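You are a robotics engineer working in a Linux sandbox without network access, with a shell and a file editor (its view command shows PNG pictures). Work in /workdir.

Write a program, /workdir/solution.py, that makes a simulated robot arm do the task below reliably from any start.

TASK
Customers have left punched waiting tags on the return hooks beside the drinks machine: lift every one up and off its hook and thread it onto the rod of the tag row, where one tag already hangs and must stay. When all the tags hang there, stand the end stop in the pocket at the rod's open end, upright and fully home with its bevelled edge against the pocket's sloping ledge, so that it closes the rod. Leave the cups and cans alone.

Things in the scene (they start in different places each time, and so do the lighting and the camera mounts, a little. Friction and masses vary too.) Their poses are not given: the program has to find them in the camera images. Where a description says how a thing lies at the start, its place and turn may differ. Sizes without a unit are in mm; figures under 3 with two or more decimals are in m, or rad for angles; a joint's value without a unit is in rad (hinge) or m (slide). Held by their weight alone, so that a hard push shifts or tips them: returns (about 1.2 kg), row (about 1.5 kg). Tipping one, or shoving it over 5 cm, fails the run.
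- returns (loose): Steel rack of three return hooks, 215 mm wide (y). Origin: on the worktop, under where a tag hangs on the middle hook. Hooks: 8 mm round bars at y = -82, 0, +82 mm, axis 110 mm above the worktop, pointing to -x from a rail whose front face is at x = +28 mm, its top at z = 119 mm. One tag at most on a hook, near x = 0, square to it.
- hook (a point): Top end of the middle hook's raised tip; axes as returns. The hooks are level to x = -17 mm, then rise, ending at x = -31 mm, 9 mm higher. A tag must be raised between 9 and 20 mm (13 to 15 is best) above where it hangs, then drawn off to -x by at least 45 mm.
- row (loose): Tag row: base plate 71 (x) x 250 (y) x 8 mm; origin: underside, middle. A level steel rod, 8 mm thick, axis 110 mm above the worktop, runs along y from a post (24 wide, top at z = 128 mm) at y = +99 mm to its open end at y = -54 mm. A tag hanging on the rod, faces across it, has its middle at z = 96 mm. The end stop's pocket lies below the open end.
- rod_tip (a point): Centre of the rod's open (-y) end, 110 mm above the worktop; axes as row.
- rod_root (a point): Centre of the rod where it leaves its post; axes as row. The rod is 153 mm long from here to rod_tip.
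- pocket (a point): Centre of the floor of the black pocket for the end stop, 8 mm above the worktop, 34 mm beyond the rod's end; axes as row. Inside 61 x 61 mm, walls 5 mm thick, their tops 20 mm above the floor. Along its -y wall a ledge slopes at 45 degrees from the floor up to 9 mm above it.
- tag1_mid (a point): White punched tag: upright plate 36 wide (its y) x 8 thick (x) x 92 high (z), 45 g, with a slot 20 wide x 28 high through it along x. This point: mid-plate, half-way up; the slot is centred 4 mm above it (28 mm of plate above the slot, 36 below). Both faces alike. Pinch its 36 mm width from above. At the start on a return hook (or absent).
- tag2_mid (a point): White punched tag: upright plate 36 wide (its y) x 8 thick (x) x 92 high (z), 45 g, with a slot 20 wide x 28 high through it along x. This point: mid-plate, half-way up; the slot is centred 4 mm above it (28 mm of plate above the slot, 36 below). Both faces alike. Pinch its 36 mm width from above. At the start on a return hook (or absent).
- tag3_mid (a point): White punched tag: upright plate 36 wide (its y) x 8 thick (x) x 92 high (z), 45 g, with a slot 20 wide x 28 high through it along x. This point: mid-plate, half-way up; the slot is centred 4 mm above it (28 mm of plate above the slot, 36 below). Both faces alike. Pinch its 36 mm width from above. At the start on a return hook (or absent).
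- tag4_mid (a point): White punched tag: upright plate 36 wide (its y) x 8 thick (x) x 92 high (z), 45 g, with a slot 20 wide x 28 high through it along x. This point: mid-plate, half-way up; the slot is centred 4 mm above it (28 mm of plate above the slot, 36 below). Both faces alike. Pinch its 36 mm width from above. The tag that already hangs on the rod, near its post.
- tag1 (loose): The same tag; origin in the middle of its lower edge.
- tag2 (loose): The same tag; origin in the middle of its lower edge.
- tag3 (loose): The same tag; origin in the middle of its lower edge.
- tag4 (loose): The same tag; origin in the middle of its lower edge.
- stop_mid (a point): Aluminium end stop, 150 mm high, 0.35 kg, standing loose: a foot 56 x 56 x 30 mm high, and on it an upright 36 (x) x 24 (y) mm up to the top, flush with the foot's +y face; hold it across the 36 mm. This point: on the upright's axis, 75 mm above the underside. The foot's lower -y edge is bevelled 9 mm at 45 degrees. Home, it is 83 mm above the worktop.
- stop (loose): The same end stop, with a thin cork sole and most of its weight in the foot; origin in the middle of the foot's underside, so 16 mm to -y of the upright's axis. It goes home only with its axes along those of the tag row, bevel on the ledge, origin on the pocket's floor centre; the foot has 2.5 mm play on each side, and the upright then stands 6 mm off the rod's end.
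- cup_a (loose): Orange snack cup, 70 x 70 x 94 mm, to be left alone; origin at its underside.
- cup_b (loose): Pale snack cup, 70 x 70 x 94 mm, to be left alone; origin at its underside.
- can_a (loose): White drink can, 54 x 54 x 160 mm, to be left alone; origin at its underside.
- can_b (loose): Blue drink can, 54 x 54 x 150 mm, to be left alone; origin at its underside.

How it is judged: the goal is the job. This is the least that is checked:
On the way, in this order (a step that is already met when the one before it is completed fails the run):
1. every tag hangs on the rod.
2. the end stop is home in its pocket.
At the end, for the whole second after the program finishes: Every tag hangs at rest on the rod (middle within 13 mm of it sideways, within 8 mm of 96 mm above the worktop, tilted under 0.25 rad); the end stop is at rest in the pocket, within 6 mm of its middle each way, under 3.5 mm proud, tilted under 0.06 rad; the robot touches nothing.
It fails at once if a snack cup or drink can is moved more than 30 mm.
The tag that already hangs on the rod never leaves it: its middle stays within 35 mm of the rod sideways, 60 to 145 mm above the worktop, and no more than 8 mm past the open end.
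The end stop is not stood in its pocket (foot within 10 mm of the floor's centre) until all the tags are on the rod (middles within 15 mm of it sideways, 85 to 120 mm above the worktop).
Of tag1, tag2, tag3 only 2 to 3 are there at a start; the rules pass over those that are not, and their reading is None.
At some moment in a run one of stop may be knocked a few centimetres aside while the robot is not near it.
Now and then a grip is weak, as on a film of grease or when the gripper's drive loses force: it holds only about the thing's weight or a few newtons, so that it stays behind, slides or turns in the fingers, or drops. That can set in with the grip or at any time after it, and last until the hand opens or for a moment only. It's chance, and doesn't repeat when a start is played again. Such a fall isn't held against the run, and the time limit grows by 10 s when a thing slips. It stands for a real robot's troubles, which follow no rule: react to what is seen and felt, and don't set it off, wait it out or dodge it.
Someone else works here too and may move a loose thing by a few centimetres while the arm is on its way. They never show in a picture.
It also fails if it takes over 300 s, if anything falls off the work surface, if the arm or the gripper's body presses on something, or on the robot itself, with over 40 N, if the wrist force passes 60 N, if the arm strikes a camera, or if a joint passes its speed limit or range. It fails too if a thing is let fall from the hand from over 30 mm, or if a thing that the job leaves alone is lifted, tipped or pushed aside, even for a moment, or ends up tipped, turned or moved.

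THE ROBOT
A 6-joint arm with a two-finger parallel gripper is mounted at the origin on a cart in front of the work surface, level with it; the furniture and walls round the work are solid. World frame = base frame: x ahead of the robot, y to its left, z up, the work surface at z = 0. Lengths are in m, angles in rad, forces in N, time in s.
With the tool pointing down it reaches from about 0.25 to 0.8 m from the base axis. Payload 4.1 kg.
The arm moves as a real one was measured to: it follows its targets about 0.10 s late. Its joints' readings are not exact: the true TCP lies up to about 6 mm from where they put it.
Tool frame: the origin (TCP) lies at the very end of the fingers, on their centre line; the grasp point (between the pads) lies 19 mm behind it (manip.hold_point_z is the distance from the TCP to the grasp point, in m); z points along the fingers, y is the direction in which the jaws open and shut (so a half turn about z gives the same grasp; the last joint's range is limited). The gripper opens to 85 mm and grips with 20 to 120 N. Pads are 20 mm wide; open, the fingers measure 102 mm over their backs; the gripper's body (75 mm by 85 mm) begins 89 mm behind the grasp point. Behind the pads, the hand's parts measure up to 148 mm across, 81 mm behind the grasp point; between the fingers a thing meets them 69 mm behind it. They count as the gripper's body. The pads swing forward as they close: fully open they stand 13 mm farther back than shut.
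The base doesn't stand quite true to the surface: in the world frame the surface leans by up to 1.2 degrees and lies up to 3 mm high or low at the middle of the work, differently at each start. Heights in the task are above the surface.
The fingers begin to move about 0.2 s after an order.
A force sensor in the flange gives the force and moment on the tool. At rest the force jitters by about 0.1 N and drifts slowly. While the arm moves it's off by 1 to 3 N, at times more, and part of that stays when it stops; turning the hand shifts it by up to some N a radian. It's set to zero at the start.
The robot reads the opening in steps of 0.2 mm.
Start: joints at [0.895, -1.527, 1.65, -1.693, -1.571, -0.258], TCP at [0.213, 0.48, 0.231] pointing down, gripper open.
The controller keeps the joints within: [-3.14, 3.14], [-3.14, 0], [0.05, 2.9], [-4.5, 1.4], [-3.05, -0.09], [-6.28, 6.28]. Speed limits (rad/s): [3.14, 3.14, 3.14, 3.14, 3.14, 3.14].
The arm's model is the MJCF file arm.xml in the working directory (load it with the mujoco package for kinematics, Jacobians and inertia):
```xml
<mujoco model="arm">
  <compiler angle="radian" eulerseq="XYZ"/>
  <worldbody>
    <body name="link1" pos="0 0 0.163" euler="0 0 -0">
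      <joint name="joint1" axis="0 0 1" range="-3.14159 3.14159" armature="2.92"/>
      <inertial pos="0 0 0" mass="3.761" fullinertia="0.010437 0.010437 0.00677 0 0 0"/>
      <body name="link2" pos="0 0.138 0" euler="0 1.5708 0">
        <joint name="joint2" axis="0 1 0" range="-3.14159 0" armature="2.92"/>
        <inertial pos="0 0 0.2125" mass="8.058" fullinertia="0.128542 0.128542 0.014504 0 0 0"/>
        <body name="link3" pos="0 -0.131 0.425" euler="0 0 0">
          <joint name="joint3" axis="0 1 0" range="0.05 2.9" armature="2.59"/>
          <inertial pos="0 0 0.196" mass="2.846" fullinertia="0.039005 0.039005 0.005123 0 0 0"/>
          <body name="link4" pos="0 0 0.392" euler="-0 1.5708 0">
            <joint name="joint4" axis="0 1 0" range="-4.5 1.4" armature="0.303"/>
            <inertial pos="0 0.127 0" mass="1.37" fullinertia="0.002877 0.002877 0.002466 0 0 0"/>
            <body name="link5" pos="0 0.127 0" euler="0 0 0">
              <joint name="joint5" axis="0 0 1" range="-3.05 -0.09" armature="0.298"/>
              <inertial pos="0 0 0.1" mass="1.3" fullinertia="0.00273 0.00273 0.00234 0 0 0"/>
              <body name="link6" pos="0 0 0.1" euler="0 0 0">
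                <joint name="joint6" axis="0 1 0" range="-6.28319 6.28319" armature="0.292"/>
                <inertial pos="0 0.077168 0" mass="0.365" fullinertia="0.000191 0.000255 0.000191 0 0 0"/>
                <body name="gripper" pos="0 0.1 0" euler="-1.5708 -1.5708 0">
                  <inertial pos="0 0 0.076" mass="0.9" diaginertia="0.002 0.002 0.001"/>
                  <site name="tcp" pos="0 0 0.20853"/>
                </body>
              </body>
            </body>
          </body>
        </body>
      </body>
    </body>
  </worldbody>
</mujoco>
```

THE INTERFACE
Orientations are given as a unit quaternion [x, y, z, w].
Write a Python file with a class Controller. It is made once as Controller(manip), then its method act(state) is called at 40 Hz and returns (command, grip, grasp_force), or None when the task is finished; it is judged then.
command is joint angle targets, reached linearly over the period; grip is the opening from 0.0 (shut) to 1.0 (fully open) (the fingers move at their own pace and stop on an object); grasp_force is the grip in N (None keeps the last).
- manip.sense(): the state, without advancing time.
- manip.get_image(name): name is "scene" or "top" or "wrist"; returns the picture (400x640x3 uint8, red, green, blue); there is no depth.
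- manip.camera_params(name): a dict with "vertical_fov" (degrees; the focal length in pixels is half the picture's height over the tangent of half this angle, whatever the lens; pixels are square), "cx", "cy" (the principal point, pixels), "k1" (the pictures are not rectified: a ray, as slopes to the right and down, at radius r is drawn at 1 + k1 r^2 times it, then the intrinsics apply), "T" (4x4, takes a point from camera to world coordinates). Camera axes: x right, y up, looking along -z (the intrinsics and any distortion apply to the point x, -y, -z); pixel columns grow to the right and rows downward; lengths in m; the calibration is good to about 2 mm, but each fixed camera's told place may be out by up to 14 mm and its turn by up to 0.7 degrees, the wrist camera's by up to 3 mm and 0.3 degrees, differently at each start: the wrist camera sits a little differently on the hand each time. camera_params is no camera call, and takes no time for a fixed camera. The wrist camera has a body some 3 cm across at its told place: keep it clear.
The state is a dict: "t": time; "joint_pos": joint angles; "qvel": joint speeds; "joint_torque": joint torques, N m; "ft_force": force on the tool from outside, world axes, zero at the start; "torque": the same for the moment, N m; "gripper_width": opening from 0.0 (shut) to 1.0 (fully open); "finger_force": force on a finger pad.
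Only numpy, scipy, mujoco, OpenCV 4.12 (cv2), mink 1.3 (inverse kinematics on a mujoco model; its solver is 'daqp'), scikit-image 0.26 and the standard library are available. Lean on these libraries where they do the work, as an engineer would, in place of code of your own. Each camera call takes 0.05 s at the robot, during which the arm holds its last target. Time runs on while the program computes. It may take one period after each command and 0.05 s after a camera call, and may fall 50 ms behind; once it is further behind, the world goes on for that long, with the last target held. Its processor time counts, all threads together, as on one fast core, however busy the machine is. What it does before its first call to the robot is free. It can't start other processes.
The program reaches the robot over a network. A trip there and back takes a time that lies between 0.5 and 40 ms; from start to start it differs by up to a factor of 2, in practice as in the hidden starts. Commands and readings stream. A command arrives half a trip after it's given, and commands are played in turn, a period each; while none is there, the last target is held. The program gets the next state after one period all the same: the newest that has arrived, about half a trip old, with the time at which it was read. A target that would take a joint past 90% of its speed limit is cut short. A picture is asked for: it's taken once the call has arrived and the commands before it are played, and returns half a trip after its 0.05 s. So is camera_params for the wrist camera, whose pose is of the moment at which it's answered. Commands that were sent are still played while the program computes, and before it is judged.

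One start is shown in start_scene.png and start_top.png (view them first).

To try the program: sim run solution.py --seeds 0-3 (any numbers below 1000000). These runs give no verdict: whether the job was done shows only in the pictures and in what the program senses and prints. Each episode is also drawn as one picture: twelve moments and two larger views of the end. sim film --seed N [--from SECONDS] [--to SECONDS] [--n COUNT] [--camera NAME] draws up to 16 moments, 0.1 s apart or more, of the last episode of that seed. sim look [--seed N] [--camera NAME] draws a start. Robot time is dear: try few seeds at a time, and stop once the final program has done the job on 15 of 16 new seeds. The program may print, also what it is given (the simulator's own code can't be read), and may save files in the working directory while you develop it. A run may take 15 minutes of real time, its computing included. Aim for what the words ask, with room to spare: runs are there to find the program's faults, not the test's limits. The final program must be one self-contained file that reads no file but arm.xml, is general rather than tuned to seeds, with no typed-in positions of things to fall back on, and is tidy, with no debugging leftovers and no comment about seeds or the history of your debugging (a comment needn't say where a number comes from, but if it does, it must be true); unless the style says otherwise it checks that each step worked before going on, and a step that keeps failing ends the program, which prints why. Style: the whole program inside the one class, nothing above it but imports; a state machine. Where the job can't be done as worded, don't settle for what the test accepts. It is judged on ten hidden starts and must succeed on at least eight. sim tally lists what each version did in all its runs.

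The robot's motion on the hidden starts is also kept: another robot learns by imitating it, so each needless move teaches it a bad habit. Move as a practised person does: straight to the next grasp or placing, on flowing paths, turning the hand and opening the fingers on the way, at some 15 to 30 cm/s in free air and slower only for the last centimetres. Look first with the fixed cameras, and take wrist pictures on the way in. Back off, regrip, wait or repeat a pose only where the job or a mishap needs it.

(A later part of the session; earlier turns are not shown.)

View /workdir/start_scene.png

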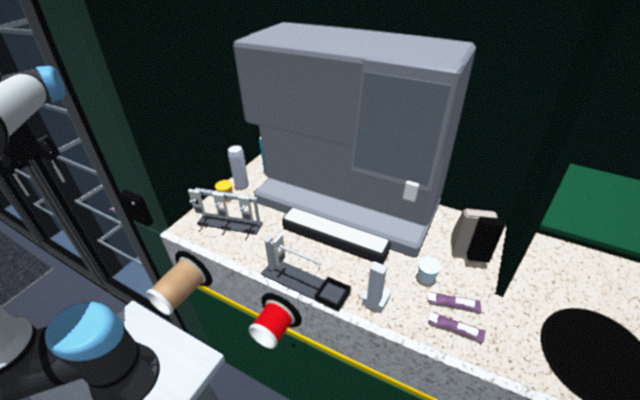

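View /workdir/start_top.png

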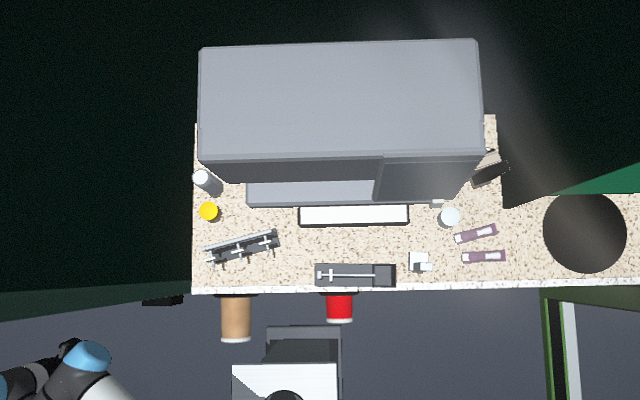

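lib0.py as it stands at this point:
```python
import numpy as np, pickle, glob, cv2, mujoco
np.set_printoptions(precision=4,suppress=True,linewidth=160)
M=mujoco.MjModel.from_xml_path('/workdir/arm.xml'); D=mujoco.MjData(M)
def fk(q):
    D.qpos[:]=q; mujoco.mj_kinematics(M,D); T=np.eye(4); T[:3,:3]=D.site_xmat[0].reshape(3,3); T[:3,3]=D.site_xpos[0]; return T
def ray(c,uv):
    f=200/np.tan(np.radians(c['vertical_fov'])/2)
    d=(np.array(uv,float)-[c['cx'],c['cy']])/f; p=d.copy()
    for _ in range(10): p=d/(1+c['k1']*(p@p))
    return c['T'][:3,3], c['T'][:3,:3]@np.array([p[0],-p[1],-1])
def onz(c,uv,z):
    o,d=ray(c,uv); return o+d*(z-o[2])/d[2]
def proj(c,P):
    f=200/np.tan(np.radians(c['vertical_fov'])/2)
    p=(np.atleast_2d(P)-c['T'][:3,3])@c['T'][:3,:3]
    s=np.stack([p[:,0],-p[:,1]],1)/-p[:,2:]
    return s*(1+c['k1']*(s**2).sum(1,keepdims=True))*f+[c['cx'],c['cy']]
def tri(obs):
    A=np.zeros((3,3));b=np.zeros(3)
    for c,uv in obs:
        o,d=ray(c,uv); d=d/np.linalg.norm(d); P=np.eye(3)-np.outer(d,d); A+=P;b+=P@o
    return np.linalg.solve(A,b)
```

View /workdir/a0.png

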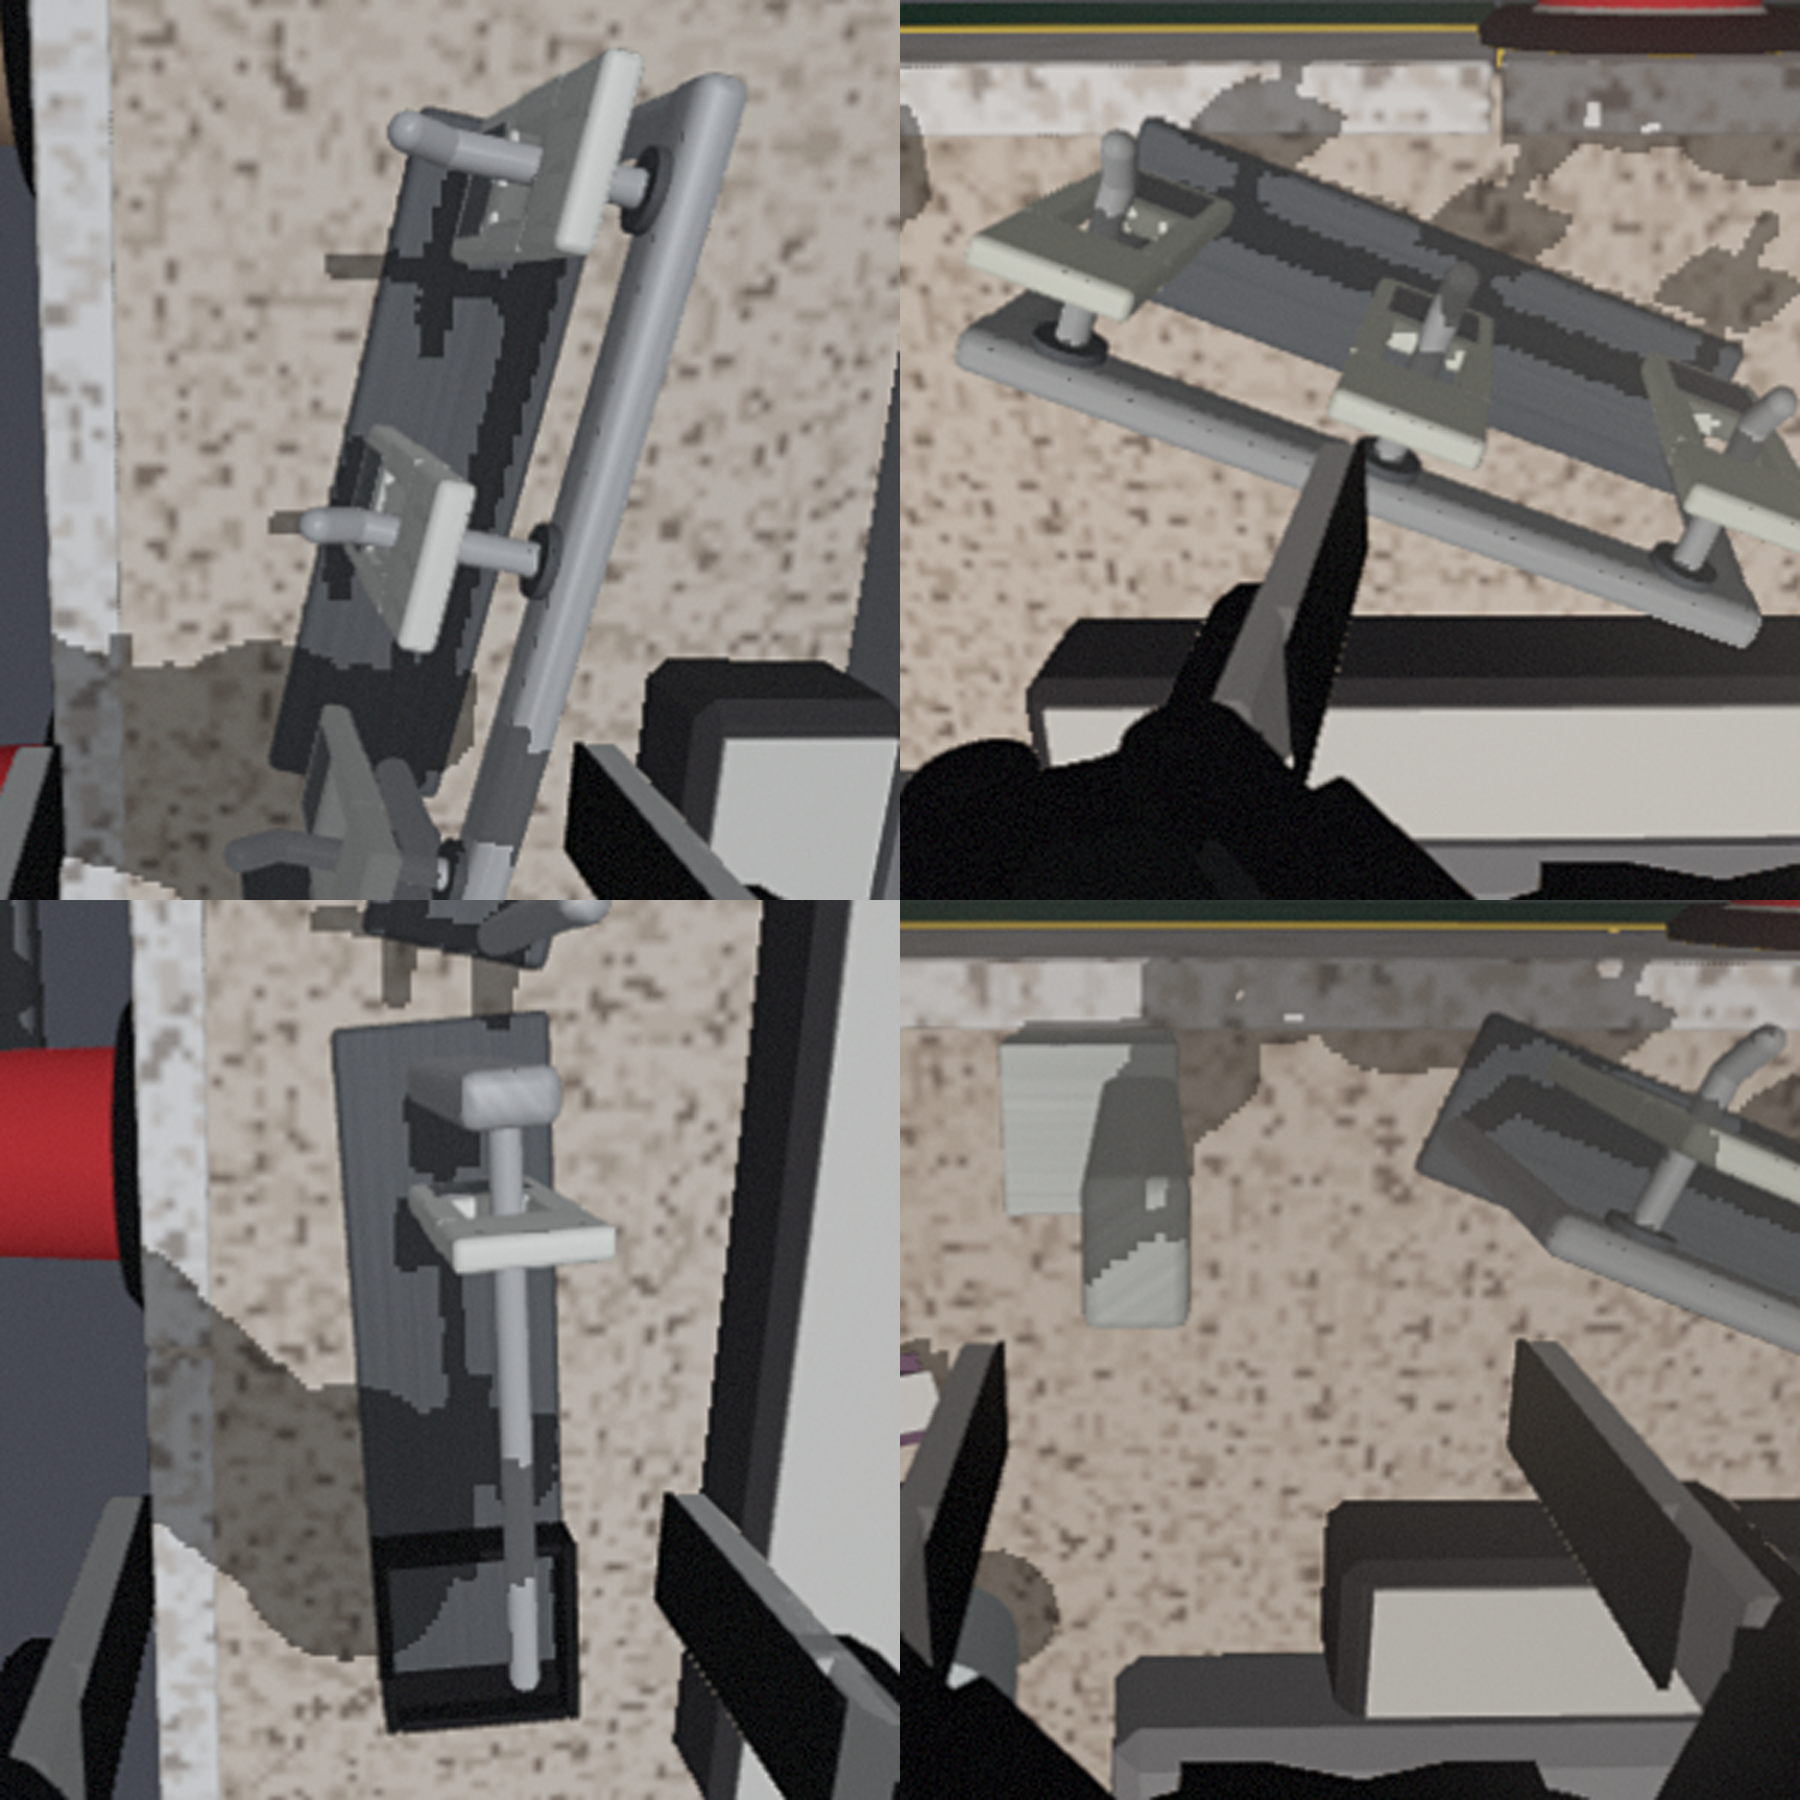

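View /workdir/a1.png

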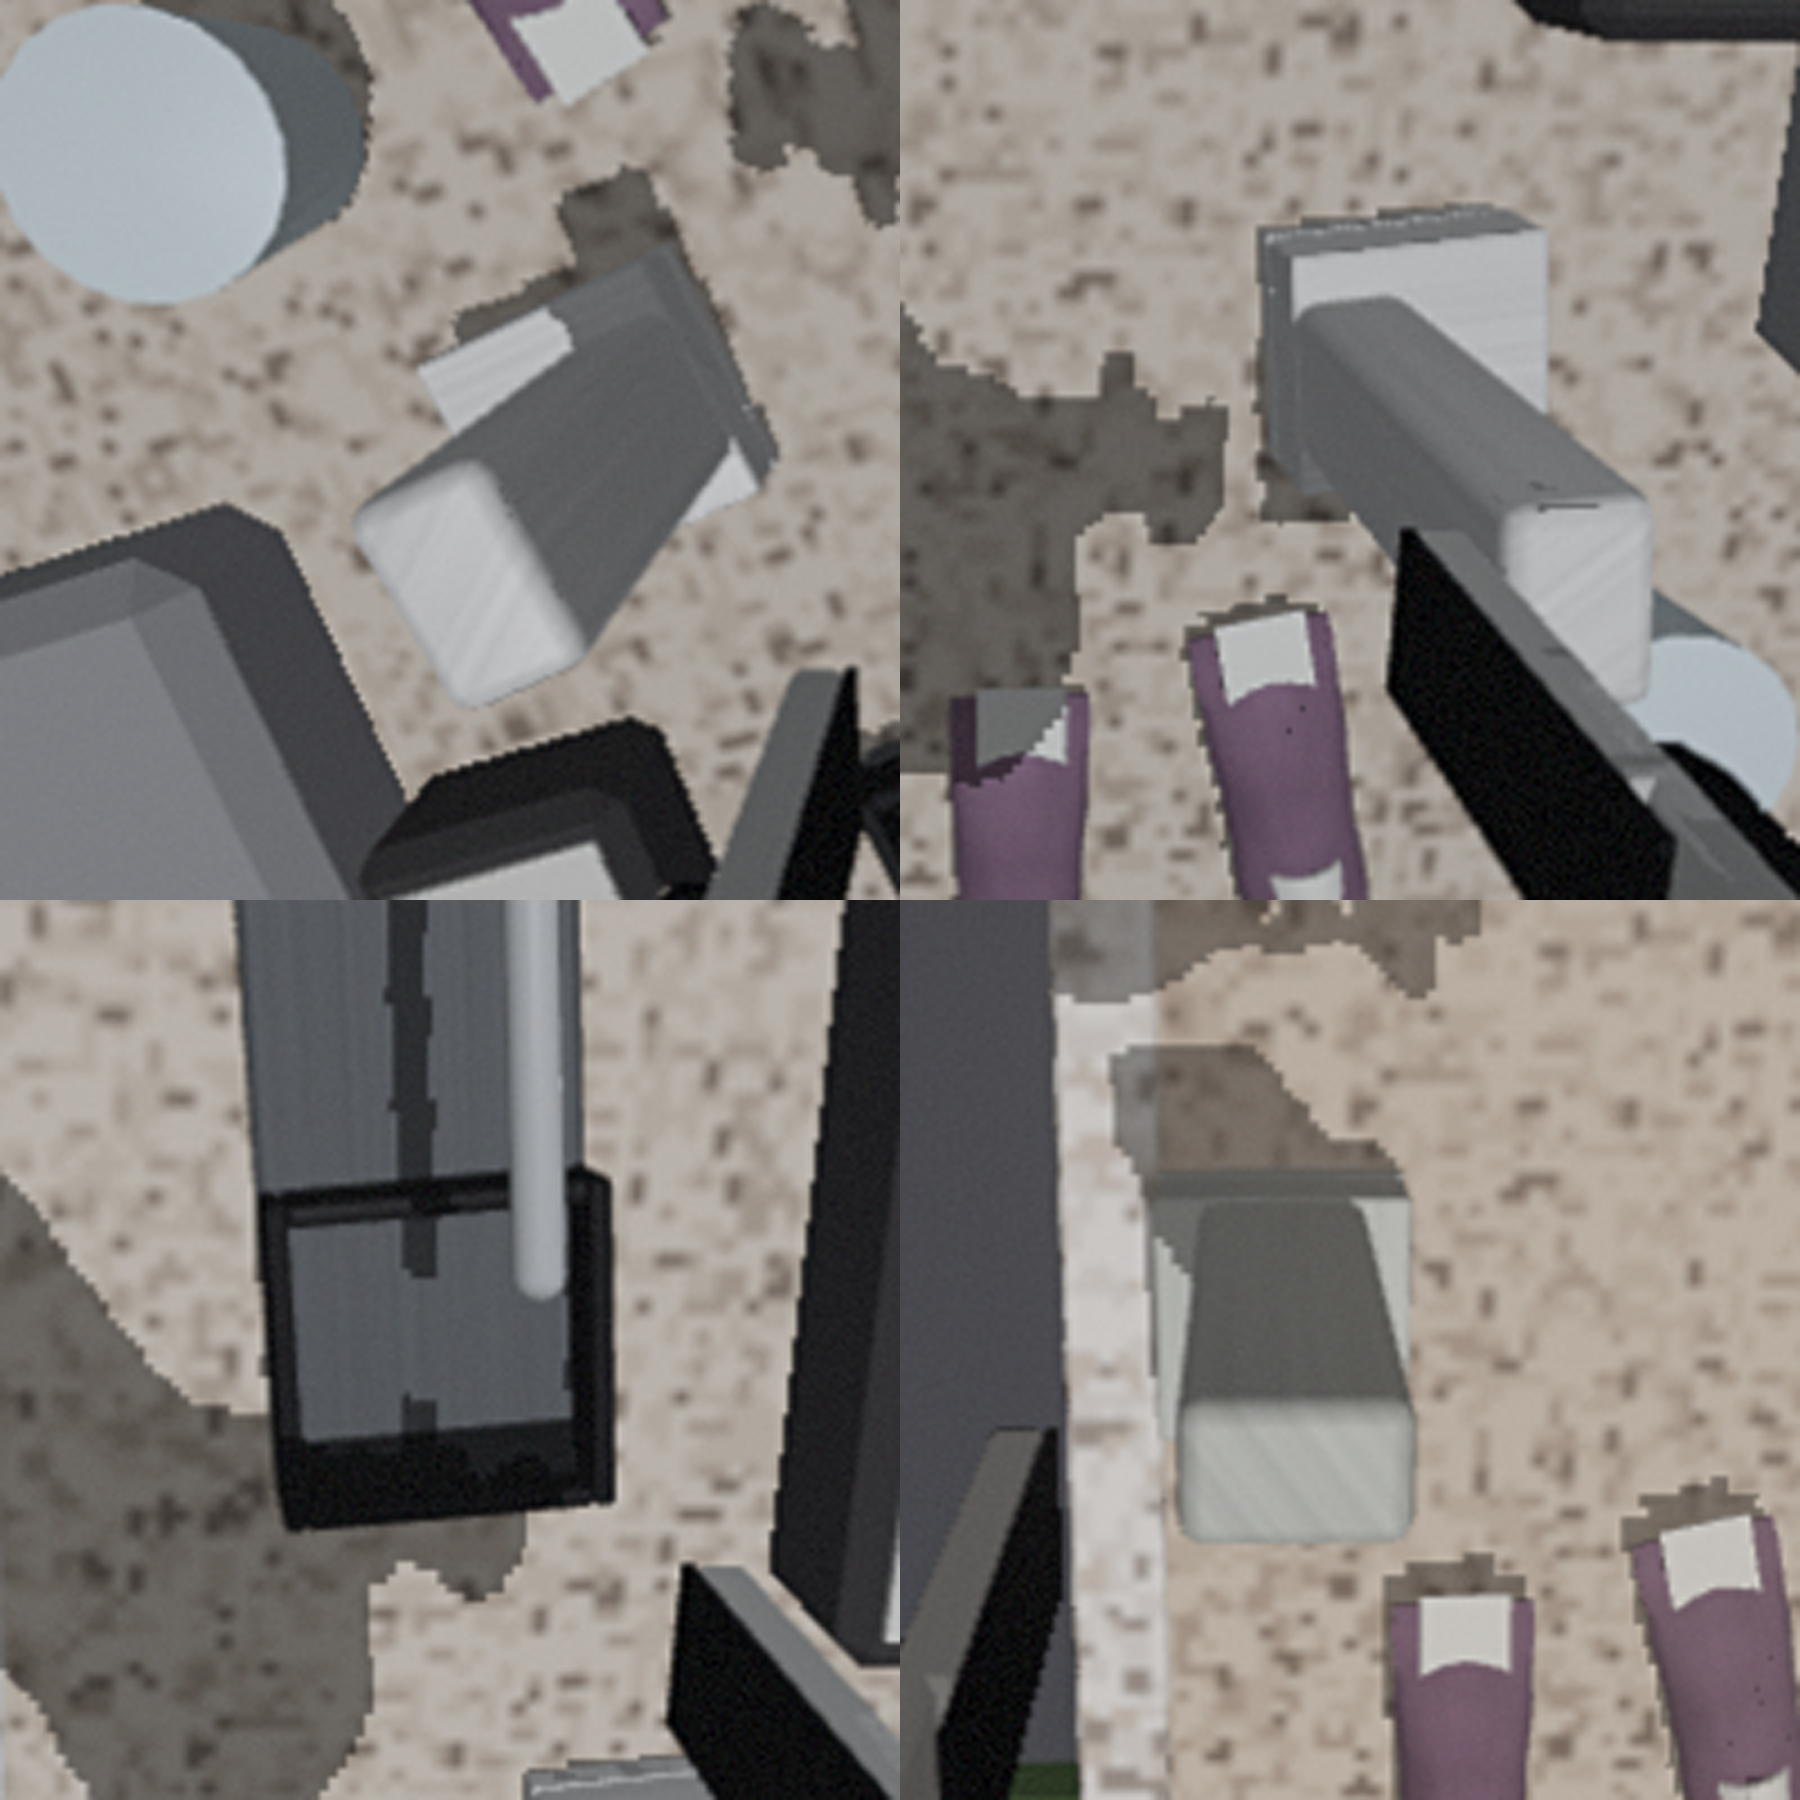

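```bash
cd /workdir; python3 -c "
from lib0 import *
ds=[pickle.load(open(f,'rb')) for f in sorted(glob.glob('data/p1*'))]
def ch(im,s=0.7):
    a=cv2.GaussianBlur(im.astype(np.float32),(0,0),s)+8
    L=np.log(a); w=L[...,0]-L[...,2]; g=L[...,0]-L[...,1]
    return np.hstack([im[...,::-1]]+[cv2.cvtColor(np.clip(128+k*x,0,255).astype(np.uint8),cv2.COLOR_GRAY2BGR) for k,x in [(500,w),(1000,g)]])
cv2.imwrite('a0.png',np.vstack([ch(ds[0]['top'][0]),ch(ds[1]['scene'][0]),ch(ds[0]['shots'][5]['im']),ch(ds[1]['shots'][10]['im']),ch(ds[1]['shots'][5]['im'])]))
"
```

View /workdir/a0.png

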